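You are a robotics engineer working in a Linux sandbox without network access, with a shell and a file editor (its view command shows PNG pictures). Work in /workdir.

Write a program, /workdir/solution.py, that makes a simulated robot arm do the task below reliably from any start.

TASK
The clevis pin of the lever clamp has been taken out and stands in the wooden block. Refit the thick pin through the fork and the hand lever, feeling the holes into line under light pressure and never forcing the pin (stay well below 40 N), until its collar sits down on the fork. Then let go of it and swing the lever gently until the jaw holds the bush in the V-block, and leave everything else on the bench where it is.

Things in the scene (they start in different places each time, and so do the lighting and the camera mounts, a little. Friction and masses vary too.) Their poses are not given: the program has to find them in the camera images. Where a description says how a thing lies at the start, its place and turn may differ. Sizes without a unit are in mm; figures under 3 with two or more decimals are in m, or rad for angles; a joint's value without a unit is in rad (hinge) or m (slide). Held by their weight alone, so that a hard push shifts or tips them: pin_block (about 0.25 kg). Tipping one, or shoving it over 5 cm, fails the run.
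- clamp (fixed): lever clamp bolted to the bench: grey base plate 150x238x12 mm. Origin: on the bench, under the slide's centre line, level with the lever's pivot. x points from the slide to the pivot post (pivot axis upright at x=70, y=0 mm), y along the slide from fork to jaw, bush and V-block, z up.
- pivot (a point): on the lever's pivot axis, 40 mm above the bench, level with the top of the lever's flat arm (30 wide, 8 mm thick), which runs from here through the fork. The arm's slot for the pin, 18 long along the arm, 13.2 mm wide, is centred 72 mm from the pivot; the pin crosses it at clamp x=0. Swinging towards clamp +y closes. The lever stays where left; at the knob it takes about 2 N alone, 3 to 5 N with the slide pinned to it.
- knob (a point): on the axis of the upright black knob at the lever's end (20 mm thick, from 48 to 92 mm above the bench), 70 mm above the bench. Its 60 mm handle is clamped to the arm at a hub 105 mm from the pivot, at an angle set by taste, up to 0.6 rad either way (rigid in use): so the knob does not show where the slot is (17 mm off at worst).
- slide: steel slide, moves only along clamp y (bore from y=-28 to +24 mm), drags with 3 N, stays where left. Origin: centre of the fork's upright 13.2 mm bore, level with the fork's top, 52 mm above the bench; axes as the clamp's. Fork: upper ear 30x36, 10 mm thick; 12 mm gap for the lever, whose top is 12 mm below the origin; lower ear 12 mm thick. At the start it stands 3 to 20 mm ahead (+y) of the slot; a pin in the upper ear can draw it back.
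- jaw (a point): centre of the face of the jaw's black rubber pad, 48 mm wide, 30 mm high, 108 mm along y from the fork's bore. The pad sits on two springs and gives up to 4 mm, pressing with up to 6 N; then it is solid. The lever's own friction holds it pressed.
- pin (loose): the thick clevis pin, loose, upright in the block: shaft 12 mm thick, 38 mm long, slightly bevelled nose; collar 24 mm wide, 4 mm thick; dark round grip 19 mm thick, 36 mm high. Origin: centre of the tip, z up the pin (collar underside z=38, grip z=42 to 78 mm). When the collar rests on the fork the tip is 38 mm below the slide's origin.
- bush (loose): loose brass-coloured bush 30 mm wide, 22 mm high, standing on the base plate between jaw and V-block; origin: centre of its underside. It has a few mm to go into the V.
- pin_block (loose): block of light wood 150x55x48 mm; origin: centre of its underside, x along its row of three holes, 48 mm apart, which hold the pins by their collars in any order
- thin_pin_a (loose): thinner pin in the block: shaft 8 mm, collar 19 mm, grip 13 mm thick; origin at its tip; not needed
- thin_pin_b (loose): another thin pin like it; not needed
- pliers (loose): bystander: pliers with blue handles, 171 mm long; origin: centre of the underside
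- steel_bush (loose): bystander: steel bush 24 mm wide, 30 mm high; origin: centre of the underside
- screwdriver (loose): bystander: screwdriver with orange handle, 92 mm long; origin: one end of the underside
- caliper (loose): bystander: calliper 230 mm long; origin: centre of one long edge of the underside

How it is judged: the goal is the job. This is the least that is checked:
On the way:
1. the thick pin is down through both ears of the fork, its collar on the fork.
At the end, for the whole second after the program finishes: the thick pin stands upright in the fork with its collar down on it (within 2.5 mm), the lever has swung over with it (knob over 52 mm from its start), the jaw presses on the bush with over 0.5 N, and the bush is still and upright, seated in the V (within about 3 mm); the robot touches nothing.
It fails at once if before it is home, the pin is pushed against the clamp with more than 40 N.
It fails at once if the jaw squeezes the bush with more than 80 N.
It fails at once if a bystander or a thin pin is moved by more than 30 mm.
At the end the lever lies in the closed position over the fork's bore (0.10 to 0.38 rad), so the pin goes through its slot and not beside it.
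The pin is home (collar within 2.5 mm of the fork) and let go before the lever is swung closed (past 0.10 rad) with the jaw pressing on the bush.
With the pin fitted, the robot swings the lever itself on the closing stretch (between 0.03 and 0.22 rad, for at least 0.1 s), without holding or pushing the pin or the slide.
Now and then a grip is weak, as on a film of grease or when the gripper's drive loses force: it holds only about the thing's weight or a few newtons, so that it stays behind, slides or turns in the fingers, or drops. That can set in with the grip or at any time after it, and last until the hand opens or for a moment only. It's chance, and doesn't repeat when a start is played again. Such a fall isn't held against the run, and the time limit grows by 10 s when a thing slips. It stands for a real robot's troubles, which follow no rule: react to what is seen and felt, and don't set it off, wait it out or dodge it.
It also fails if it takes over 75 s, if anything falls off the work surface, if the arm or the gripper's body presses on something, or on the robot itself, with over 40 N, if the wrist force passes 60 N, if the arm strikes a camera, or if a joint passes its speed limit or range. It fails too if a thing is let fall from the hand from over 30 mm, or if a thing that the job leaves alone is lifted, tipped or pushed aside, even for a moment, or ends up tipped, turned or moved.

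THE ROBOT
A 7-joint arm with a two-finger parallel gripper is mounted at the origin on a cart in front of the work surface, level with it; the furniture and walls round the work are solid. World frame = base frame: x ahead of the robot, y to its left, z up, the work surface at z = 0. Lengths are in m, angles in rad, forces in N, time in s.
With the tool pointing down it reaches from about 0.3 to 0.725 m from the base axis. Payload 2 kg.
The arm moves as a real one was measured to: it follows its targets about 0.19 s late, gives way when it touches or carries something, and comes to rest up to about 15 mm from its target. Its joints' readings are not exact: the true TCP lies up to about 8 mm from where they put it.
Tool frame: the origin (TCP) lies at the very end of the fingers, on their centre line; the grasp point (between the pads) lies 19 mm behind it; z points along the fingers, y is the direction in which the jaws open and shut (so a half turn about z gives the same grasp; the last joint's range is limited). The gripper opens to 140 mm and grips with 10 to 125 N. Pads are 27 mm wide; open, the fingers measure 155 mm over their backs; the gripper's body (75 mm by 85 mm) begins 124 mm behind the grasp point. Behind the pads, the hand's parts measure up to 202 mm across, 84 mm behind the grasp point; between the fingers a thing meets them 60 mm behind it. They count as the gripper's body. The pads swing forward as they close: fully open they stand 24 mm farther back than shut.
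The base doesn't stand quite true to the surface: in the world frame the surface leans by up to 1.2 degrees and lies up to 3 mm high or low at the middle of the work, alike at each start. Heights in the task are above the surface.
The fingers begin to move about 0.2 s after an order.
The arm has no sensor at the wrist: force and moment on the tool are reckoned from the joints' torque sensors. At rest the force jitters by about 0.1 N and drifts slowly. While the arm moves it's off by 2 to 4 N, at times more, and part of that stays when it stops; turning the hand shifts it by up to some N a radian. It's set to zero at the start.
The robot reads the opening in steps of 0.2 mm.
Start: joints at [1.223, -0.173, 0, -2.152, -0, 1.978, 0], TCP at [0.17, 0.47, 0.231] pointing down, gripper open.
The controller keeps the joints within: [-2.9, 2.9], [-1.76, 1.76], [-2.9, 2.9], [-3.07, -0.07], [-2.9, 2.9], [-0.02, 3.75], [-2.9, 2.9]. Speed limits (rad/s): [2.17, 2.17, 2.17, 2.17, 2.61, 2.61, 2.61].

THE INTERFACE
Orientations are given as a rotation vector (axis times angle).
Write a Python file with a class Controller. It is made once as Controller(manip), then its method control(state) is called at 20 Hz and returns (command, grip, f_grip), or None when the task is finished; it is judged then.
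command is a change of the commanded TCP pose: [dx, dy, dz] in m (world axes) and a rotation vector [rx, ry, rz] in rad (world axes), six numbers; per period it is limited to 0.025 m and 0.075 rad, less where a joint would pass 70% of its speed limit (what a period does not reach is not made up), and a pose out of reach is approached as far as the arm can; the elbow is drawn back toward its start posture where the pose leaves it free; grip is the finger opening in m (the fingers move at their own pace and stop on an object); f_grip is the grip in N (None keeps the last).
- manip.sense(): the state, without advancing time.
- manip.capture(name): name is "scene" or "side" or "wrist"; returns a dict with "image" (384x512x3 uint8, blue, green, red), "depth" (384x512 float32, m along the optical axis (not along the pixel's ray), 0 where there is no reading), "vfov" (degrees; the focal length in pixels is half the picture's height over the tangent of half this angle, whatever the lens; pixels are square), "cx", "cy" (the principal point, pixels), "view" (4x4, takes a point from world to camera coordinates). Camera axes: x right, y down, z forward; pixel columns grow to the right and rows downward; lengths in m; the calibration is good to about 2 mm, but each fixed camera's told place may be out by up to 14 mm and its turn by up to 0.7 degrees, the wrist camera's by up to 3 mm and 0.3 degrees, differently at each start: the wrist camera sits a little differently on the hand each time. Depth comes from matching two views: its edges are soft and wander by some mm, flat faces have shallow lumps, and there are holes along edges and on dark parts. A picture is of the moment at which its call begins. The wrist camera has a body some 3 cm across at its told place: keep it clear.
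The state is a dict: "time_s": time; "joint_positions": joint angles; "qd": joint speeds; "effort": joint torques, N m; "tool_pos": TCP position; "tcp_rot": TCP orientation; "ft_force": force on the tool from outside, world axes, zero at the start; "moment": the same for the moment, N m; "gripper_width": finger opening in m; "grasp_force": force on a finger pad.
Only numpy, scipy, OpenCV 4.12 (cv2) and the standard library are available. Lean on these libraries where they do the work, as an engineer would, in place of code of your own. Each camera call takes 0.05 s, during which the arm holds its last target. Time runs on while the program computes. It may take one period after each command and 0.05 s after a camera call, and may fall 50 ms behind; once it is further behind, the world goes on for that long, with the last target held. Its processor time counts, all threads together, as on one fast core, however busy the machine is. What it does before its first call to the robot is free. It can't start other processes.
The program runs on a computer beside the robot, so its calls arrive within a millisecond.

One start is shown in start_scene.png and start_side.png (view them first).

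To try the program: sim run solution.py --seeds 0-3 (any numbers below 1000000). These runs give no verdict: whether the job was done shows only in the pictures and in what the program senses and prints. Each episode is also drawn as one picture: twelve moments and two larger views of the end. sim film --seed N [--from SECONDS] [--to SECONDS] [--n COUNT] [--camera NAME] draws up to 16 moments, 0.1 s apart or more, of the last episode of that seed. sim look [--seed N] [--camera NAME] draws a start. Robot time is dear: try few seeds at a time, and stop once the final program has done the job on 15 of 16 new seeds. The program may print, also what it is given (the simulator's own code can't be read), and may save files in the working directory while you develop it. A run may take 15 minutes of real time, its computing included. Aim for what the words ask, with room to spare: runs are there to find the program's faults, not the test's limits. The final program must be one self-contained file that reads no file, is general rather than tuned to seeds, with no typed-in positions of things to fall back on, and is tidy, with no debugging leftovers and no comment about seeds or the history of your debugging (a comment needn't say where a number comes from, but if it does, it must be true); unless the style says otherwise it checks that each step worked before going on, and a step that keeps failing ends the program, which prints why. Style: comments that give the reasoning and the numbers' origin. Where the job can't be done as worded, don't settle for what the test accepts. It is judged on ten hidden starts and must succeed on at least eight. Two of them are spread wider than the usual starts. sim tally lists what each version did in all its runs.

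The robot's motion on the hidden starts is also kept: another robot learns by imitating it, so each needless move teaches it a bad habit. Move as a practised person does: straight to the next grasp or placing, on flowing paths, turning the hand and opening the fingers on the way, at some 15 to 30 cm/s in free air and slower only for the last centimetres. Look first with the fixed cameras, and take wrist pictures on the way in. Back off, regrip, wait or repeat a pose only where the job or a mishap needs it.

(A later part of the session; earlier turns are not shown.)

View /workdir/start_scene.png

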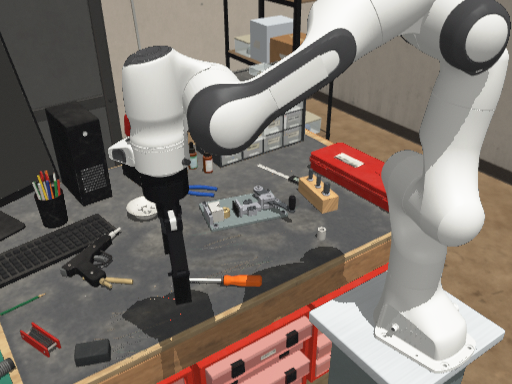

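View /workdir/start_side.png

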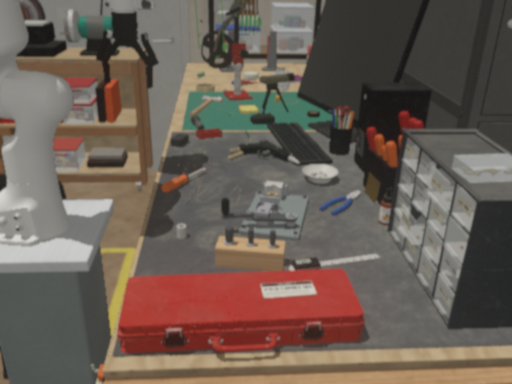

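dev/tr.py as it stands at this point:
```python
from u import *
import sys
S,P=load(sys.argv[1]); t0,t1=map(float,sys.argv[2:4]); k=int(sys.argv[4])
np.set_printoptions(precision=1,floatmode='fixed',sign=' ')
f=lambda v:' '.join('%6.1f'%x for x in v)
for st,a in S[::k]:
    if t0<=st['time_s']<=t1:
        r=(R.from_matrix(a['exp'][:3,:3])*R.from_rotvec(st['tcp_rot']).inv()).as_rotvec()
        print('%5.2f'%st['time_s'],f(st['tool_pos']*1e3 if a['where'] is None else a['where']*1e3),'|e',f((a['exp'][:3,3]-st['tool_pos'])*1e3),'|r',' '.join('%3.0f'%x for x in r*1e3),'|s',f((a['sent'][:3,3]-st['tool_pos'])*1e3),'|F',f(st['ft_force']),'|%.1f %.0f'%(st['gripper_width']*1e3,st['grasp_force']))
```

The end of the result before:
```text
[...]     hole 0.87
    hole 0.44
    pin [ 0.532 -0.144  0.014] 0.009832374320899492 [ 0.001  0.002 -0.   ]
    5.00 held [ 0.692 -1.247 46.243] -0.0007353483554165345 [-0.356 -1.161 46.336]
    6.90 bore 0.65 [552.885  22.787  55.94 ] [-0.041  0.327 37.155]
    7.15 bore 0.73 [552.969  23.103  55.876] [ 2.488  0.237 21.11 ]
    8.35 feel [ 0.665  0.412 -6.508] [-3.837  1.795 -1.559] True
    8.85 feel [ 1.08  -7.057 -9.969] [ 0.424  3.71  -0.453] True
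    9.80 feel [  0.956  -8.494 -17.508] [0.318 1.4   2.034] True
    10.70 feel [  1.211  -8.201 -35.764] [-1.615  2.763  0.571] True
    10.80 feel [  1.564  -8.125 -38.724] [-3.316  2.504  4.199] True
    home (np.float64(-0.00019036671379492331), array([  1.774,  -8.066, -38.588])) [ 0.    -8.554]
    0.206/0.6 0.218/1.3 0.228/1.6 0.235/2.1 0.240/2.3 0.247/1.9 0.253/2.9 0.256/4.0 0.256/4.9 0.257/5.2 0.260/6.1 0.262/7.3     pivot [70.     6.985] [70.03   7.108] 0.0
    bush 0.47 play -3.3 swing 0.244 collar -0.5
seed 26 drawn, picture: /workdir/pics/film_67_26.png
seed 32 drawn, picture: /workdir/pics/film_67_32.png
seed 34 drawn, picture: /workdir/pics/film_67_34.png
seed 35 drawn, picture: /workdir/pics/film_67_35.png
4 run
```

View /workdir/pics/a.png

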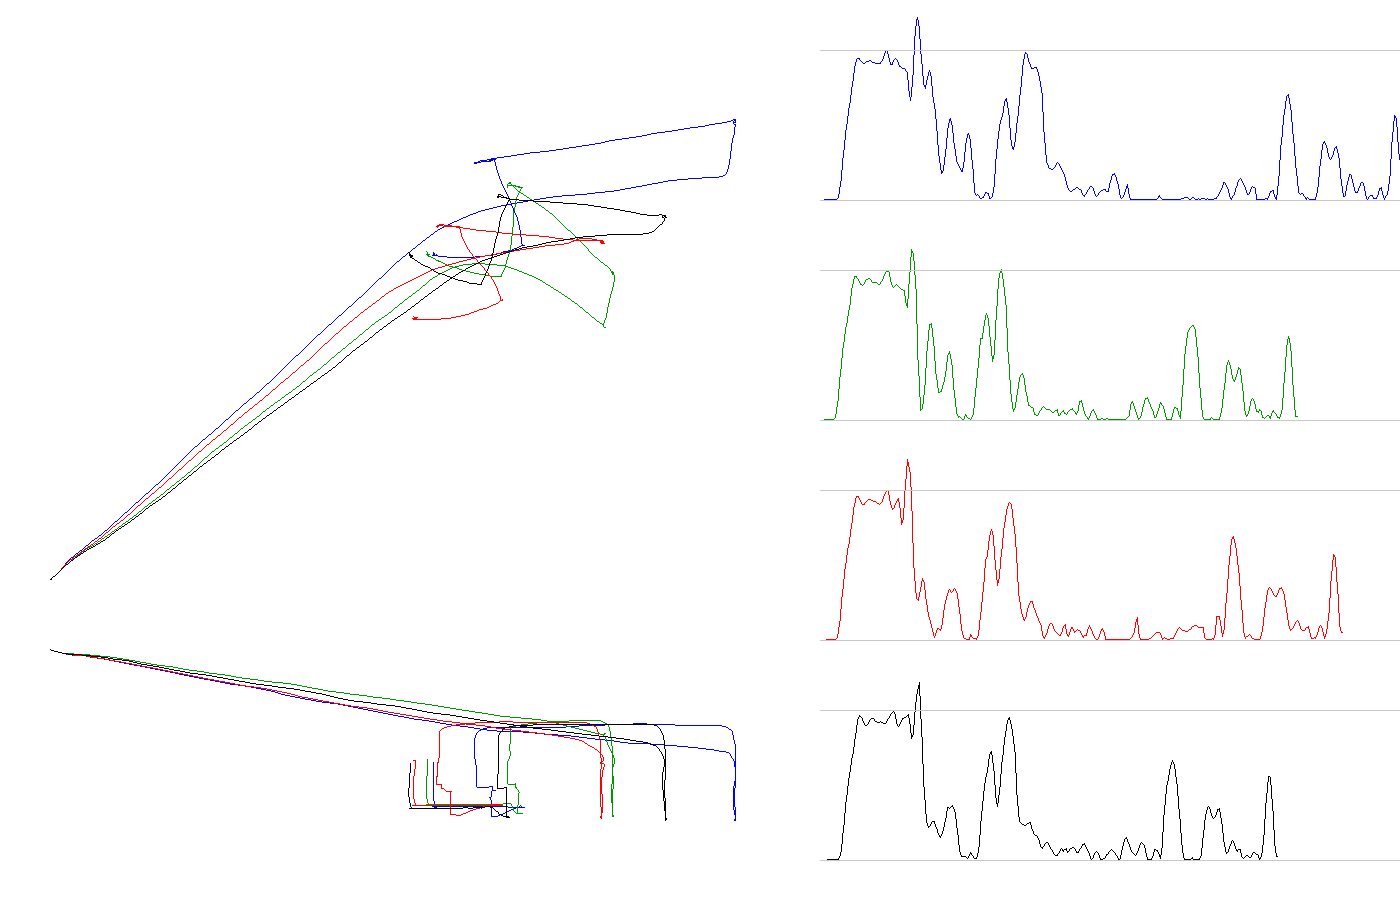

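```bash
cd /workdir/dev; python tr.py 9cfc 8.4 12 2; python tr.py 801a 9.2 13.6 3; python tr.py 5f2d 2.3 4.3 1
```

```text
 8.43    0.6   -0.2   -3.9 |e   -0.7    0.1   -1.2 |r  12  13  -2 |s    2.6    5.7   -5.9 |F    0.3    1.5    5.5 |16.1 60
 8.57    0.7    0.1   -6.8 |e   -0.4   -0.1   -0.4 |r  12  13  -2 |s    1.9   -1.7   -0.7 |F    1.3    2.4   -2.8 |16.1 59
 8.72    0.8    0.2   -9.2 |e   -0.2   -3.5    0.9 |r  12  12  -2 |s   -1.8  -12.5    4.8 |F    1.1    2.9   -2.9 |16.1 59
 8.82    0.7   -0.4   -9.3 |e   -0.2   -5.8    0.8 |r  11  11   0 |s   -2.7  -15.8    5.1 |F    1.9    4.9   -1.8 |16.1 59
 8.93    0.8   -1.5   -9.3 |e   -0.4   -6.4    0.9 |r   7  10   4 |s   -3.3  -16.3    5.5 |F   -0.3    5.1   -1.6 |16.1 59
 9.03    0.9   -4.2   -9.3 |e   -0.7   -4.6    1.1 |r   7  10   3 |s   -3.8  -12.3    5.6 |F    0.3    4.5   -1.1 |16.1 59
 9.18    0.7   -5.2   -9.3 |e   -0.6   -3.6    1.0 |r   7  10   3 |s    0.5  -11.7   -1.2 |F    0.4    5.1   -2.2 |16.1 59
 9.28    0.9   -5.2   -9.3 |e   -0.7   -3.4   -0.3 |r   7  11   3 |s    0.5  -12.6   -5.3 |F    0.2    5.5   -0.7 |16.1 59
 9.38    1.0   -5.1  -10.8 |e   -0.8   -3.2   -0.5 |r   6  13   3 |s    1.2  -13.3   -5.0 |F   -0.9    4.8   -1.5 |16.1 59
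 9.47    1.0   -5.1  -12.7 |e   -0.6   -3.0   -0.6 |r   6  16   3 |s    0.3  -14.5   -5.7 |F    0.5    4.1    4.4 |16.1 59
 9.57    1.0   -5.1  -12.7 |e   -0.6   -3.0   -2.3 |r   6  16   3 |s    0.6  -15.4   -6.9 |F    0.9    3.8    3.8 |16.1 59
 9.72    1.0   -5.1  -12.7 |e   -0.7   -3.0   -3.6 |r   6  16   3 |s    0.5  -16.9   -8.2 |F    0.9    3.9    3.9 |16.1 59
 9.82    1.0   -5.2  -12.7 |e   -0.7   -3.2   -4.1 |r   6  16   3 |s    0.3  -14.4   -8.9 |F    0.9    4.2    3.9 |16.1 59
 9.93    1.0   -5.2  -12.7 |e   -0.7   -2.0   -4.5 |r   6  16   3 |s    0.1  -13.8   -9.5 |F    0.7    4.3    3.9 |16.1 59
10.03    1.0   -5.2  -12.7 |e   -0.8   -1.1   -4.8 |r   6  16   3 |s   -0.0  -15.1  -10.0 |F    0.8    4.4    4.0 |16.1 59
10.12    1.0   -5.2  -12.7 |e   -0.8   -0.9   -5.1 |r   6  16   3 |s   -0.2  -17.3  -10.5 |F    0.9    4.4    4.4 |16.1 59
10.22    0.9   -5.2  -12.8 |e   -0.7   -1.5   -5.3 |r   6  16   3 |s   -0.2  -19.8  -10.8 |F    1.0    4.5    4.6 |16.1 59
10.32    0.9   -5.3  -12.8 |e   -0.7   -2.4   -5.5 |r   6  16   3 |s   -0.1  -22.2  -10.9 |F    0.9    4.6    4.7 |16.1 59
10.47    0.8   -6.8  -13.0 |e   -0.5   -2.8   -5.3 |r   6  16   0 |s    0.5  -21.8  -11.5 |F    2.9    4.8   -0.7 |16.1 59
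10.57    0.5  -10.0  -15.5 |e   -0.4   -1.0   -3.2 |r   8  15   0 |s    1.0  -16.9   -7.1 |F    1.3    8.8    0.9 |16.1 59
10.68    0.8  -10.4  -16.1 |e   -0.6   -1.5   -3.6 |r   8  15   1 |s   -0.3  -19.9   -9.5 |F    1.6    9.1    4.3 |16.1 59
10.78    0.8  -10.4  -16.1 |e   -0.5   -2.5   -4.4 |r   8  15   1 |s   -0.3  -22.9  -10.1 |F    1.5    9.0    4.2 |16.1 59
10.88    0.7  -10.5  -16.1 |e   -0.5   -3.3   -4.8 |r   8  15  -1 |s   -0.4  -25.5  -10.4 |F    1.3    9.6    5.0 |16.1 59
11.03    0.7  -11.0  -16.1 |e   -0.4   -4.3   -5.1 |r   8  15  -2 |s   -0.6  -29.2   -9.9 |F    0.9   11.2    5.6 |16.1 59
11.12    0.8  -11.7  -16.1 |e   -0.5   -4.7   -5.1 |r   8  15  -2 |s   -1.0  -29.5   -9.5 |F    0.7   11.2    5.9 |16.1 59
11.22    0.9  -13.1  -16.1 |e   -0.6   -4.7   -4.9 |r   8  15  -2 |s   -1.6  -25.2   -9.3 |F   -1.2   11.0    4.7 |16.1 59
11.38    1.0  -15.1  -16.1 |e   -0.9   -1.1   -4.7 |r   8  15   0 |s   -2.6  -13.8   -9.5 |F   -1.4   10.3    4.6 |16.1 59
11.47    1.0  -15.0  -16.1 |e   -1.0    0.9   -4.7 |r   8  15  -0 |s   -3.0  -11.0   -9.5 |F   -0.4    8.1    4.6 |16.1 59
11.57    1.0  -14.8  -16.1 |e   -1.1    2.6   -4.8 |r   8  15  -1 |s   -3.4   -8.0   -9.9 |F   -0.1    6.3    4.2 |16.1 59
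11.68    1.0  -14.7  -16.1 |e   -1.2    3.9   -4.8 |r   9  15  -1 |s   -1.9    0.3  -10.8 |F   -0.0    4.9    3.4 |16.1 59
11.78    1.0  -14.5  -16.2 |e   -1.2    4.7   -5.0 |r  12  16  -1 |s   -2.3    3.9  -11.3 |F    0.8    4.1    3.6 |16.1 59
11.97    0.1  -13.9  -20.1 |e   -0.4    4.2   -2.3 |r  13  12   0 |s   -0.9   -7.1   -9.6 |F    4.3    4.0   -1.4 |16.1 59
 9.35    0.5    0.1   -5.6 |e   -0.2    0.2   -1.1 |r  21   8  -0 |s    6.1  -10.4   -2.7 |F    0.1    0.1   -1.4 |16.1 60
 9.55    0.5   -0.5   -9.4 |e    0.3   -3.7    1.1 |r  21   6   1 |s    2.6  -23.3    4.9 |F    2.3    4.5   -2.7 |16.1 59
 9.70    0.3   -5.1   -9.4 |e    0.4   -4.3    1.0 |r  22   6  -1 |s    2.2  -21.1    5.0 |F    3.3    6.6   -2.4 |16.1 59
 9.85    0.2  -12.9   -9.0 |e   -0.0   -0.7    1.4 |r  24   7   1 |s    2.8   -9.8    2.2 |F    1.5    4.4   -3.7 |16.1 59
10.05    0.3  -16.0   -8.8 |e   -0.4    1.0   -0.9 |r  24   8   1 |s    4.2   -4.6   -7.2 |F    0.5    4.0   -3.0 |16.1 59
10.20    0.7  -16.0  -10.8 |e   -0.8    1.2   -1.8 |r  24   9   1 |s    3.7   -3.5   -6.6 |F   -1.0    2.7   -1.4 |16.1 59
10.35    1.0  -15.8  -12.5 |e   -1.0    1.4   -2.9 |r  23  10   1 |s    2.1   -2.9   -6.6 |F   -1.0    2.0    4.5 |16.1 60
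10.55    1.0  -15.8  -12.5 |e   -1.1    1.8   -3.8 |r  23  10   1 |s    1.2   -2.7   -6.2 |F   -0.9    2.0    4.3 |16.1 60
10.70    1.0  -15.8  -12.5 |e   -1.0    1.1   -3.8 |r  23  10   0 |s    1.0   -5.6   -5.7 |F   -0.6    1.9    4.5 |16.1 60
10.85    1.0  -15.8  -12.5 |e   -0.8   -0.5   -3.6 |r  23  10   0 |s    0.9   -9.4   -5.2 |F   -0.5    1.8    4.4 |16.1 60
11.00    1.0  -15.9  -12.5 |e   -0.6   -2.1   -3.3 |r  23  10   0 |s    0.7  -13.2   -4.6 |F   -1.1    3.7    4.7 |16.1 60
11.20   -0.2  -16.5  -12.5 |e   -0.3   -3.8   -2.9 |r  22  10  -1 |s    2.1  -19.5   -2.8 |F   -0.6    5.3    5.8 |16.1 60
11.35   -0.0  -17.2  -12.3 |e    0.4   -4.6   -2.3 |r  20  10  -1 |s    2.6  -23.4   -2.9 |F   -0.4    6.9    2.5 |16.1 60
11.50   -0.1  -17.4  -12.3 |e    0.9   -5.5   -2.2 |r  19  10  -2 |s    5.0  -26.0   -4.5 |F   -0.3    7.5    1.2 |16.1 60
11.65   -0.1  -17.5  -12.3 |e    1.0   -5.6   -2.8 |r  19  10  -1 |s    6.3  -27.9   -6.4 |F   -0.7    8.2    1.9 |16.1 60
11.85   -0.1  -17.6  -12.3 |e    1.0   -5.4   -4.0 |r  18   9  -1 |s    7.2  -30.4   -8.7 |F   -1.2    8.6    2.1 |16.1 60
12.00   -0.1  -17.7  -12.3 |e    0.9   -5.2   -4.9 |r  18   9  -1 |s    7.7  -31.8   -9.9 |F   -1.5    8.9    3.3 |16.1 60
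12.15   -0.2  -18.3  -12.4 |e    1.0   -5.3   -5.5 |r  18   9  -0 |s    7.5  -28.4  -10.7 |F   -1.5    9.7    3.3 |16.1 60
12.35   -0.2  -18.8  -12.4 |e    0.5   -1.4   -5.9 |r  19   9  -0 |s    5.8  -17.3  -11.5 |F   -0.6    9.6    3.5 |16.1 60
12.50   -0.2  -18.3  -12.4 |e    0.1    1.2   -6.1 |r  19   9  -1 |s    5.4  -14.0  -11.7 |F   -0.1    6.1    3.6 |16.1 60
12.65   -0.2  -18.1  -12.5 |e   -0.1    3.0   -6.3 |r  19   9  -0 |s    4.6   -3.2  -12.3 |F    0.4    4.5    4.5 |16.1 60
12.85   -0.2  -17.9  -12.5 |e   -0.4    4.6   -6.1 |r  24  10  -1 |s    3.6    3.7  -11.3 |F    0.3    2.8    4.5 |16.1 60
13.00   -0.1  -17.6  -12.5 |e   -0.6    5.7   -5.7 |r  24  10   1 |s    2.9    7.5  -11.0 |F    0.6    0.4    3.5 |16.1 60
13.15   -0.0  -17.4  -12.5 |e   -0.8    6.8   -5.6 |r  25  10   1 |s    2.1   12.2  -10.9 |F    0.8   -1.1    4.3 |16.1 60
13.30    0.0  -16.2  -12.7 |e   -0.8    7.0   -5.2 |r  27  10   1 |s    1.7   14.8  -10.3 |F    0.9   -0.1    2.7 |16.1 60
13.50   -0.8  -15.1  -18.2 |e   -0.4    9.1    0.1 |r  27   4   2 |s    0.5   16.8    0.1 |F    3.3   -2.0   -1.5 |16.1 60
 2.30  435.9  132.5  181.2 |e   -0.5    0.5    0.2 |r   7   2   1 |s   49.7  -43.9   -7.8 |F   -2.3    0.6   -1.0 |139.9 0
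 2.35  444.2  121.5  179.7 |e   -0.2    0.6    0.2 |r   7   1   2 |s   47.5  -45.3   -7.0 |F   -2.8   -0.3   -0.9 |139.9 0
 2.40  452.5  111.1  178.1 |e    0.2    0.1    0.2 |r   5  -1   2 |s   42.8  -47.9   -6.1 |F   -2.9   -1.5   -0.0 |139.9 0
 2.45  460.8  100.9  176.6 |e    0.4   -0.6    0.1 |r   3  -1   2 |s   34.7  -50.5   -5.5 |F   -2.4    1.6   -0.9 |139.9 0
 2.50  469.0   90.3  175.0 |e    0.3   -0.9    0.0 |r   2  -0   1 |s   24.2  -52.8   -5.1 |F   -1.0    1.3   -0.8 |139.9 0
 2.55  476.3   79.0  173.3 |e   -0.0   -0.9    0.1 |r   2   0  -1 |s   10.0  -56.7   -6.1 |F   -0.6    1.9    0.3 |139.9 0
 2.60  482.0   67.1  171.4 |e   -0.1   -0.5    0.2 |r   3   1  -2 |s   -3.5  -59.0   -2.5 |F   -2.0    2.5   -0.6 |139.9 0
 2.65  485.6   54.5  169.3 |e    0.1    0.1    0.5 |r   4   1  -1 |s  -13.7  -58.5   -1.8 |F   -1.9    0.4   -0.2 |139.9 0
 2.70  486.9   41.6  167.3 |e    0.6    0.5    0.6 |r  21  12  -0 |s  -22.3  -58.0   -2.4 |F   -3.3    3.1   -1.8 |139.9 0
 2.80  484.3   16.0  163.9 |e    0.6    0.1   -0.1 |r  17  11  -3 |s  -32.0  -50.0   -3.8 |F   -0.7    0.0   -0.4 |139.9 0
 2.85  481.0    4.7  162.8 |e   -0.3   -1.7   -1.2 |r  13  11  -3 |s  -40.3  -56.6   -7.8 |F   -3.3   -1.1   -0.3 |139.9 0
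 2.90  476.8   -5.8  161.9 |e   -1.9   -4.3   -2.4 |r  12  11  -4 |s  -46.0  -61.4  -11.8 |F   -0.7    0.7   -0.5 |139.9 0
 2.95  471.2  -17.3  160.5 |e   -3.2   -5.3   -3.1 |r  16  12  -6 |s  -44.9  -57.5  -12.7 |F   -1.5    3.7    1.7 |139.9 0
 3.00  463.7  -30.5  158.1 |e   -3.1   -4.1   -2.8 |r  22  12  -7 |s  -38.4  -48.0  -10.9 |F   -2.1    1.8    0.4 |139.9 0
 3.05  454.6  -44.6  154.9 |e   -1.7   -1.1   -1.4 |r  26  10  -7 |s  -29.5  -37.0   -7.8 |F   -3.3    1.5    1.6 |139.9 0
 3.10  445.0  -57.8  151.4 |e    0.6    2.1    0.4 |r  25   9  -5 |s  -18.4  -23.9   -3.2 |F   -2.3   -1.5   -0.6 |139.9 0
 3.20  429.9  -77.0  146.6 |e    3.8    4.9    2.4 |r  17   9  -2 |s   -2.0   -5.6    1.6 |F   -4.2   -1.8   -0.7 |139.9 0
 3.25  425.5  -82.1  145.8 |e    4.0    4.0    2.3 |r  14  12  -2 |s    7.7   -5.6   -4.0 |F   -3.2   -0.8   -2.9 |139.9 0
 3.30  422.9  -84.7  145.7 |e    3.4    2.3    1.6 |r  14  13  -3 |s   19.7   -6.3   -9.9 |F   -3.7   -0.7   -1.5 |139.9 0
 3.35  422.3  -85.2  146.3 |e    2.0   -0.0    0.5 |r  16  14  -5 |s   26.5   -8.4  -16.3 |F   -5.2    1.2   -0.2 |139.9 0
 3.40  423.0  -84.3  146.4 |e    0.8   -2.6   -0.2 |r  18  14  -9 |s   34.6  -14.0  -21.5 |F   -4.9    1.9    1.4 |139.9 0
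 3.45  424.7  -83.9  145.6 |e    0.5   -3.8   -0.6 |r  21  11 -12 |s   42.7  -13.7  -24.7 |F   -4.8    2.6    1.0 |130.1 0
 3.50  428.1  -84.7  143.8 |e    0.5   -3.5   -0.6 |r  25   7 -11 |s   47.9  -12.6  -25.0 |F   -2.8    2.3    1.9 |117.6 0
 3.55  433.6  -86.2  140.8 |e    0.3   -2.6   -0.4 |r  26   5  -6 |s   48.3  -11.7  -22.4 |F   -4.4    0.7    0.1 |105.1 0
 3.60  440.8  -87.8  136.9 |e   -0.3   -1.7   -0.0 |r  24   5  -1 |s   44.5   -9.2  -17.9 |F   -1.8    2.9    0.7 |92.7 0
 3.65  449.0  -89.6  132.5 |e   -1.0   -0.6    0.4 |r  23   6   1 |s   36.8   -5.4  -13.8 |F   -2.3    1.1    1.2 |80.2 0
 3.70  457.3  -91.7  128.1 |e   -1.6    0.6    0.7 |r  23   7   1 |s   27.2   -0.6  -10.7 |F   -1.2   -0.1    0.3 |67.7 0
 3.75  464.8  -93.6  124.0 |e   -2.0    1.9    1.1 |r  24   9  -0 |s   17.8    2.9   -9.1 |F   -1.7    1.2   -0.9 |55.2 0
 3.80  470.5  -94.6  120.3 |e   -1.9    2.2    1.4 |r  26  10   0 |s    9.0    4.0  -10.5 |F   -2.9    0.5    1.0 |45.7 0
 3.85  474.3  -94.2  117.1 |e   -1.5    1.4    1.7 |r  25  11   1 |s    3.4    2.4  -14.6 |F   -0.7    1.0    0.3 |45.1 0
 3.90  476.1  -93.0  114.2 |e   -0.7   -0.0    1.7 |r  23  10   1 |s    3.1   -1.1  -19.8 |F   -1.9    1.1   -0.1 |44.9 0
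 3.95  476.4  -92.0  111.7 |e   -0.0   -1.2    1.3 |r  21  10   0 |s    3.3   -2.3  -24.4 |F   -3.4    1.5   -0.1 |44.9 0
 4.05  476.0  -92.2  106.0 |e    0.5   -1.0   -0.6 |r  20   9  -1 |s    5.3    0.0  -31.0 |F   -4.3    2.2   -0.6 |44.9 0
 4.10  475.4  -93.1  102.5 |e    1.0   -0.1   -1.9 |r  22   8  -1 |s    7.0    2.0  -33.5 |F   -3.2    3.3   -1.3 |44.9 0
 4.15  475.3  -93.7   98.5 |e    1.0    0.5   -3.4 |r  22   9  -1 |s    6.4    2.7  -33.7 |F   -1.9    2.0    0.4 |44.9 0
 4.20  476.2  -93.5   93.4 |e    0.1    0.3   -3.9 |r  20  13  -0 |s    4.5    1.4  -29.7 |F   -2.1    1.8    1.6 |44.9 0
 4.25  476.9  -92.8   87.2 |e   -0.6   -0.3   -3.1 |r  18  16  -0 |s    3.8    0.1  -22.7 |F   -3.5    0.7   -0.7 |44.9 0
 4.30  476.9  -92.3   80.4 |e   -0.6   -0.7   -1.4 |r  17  16  -1 |s    5.2   -0.6  -14.4 |F   -2.8    0.0    0.6 |44.9 0
```

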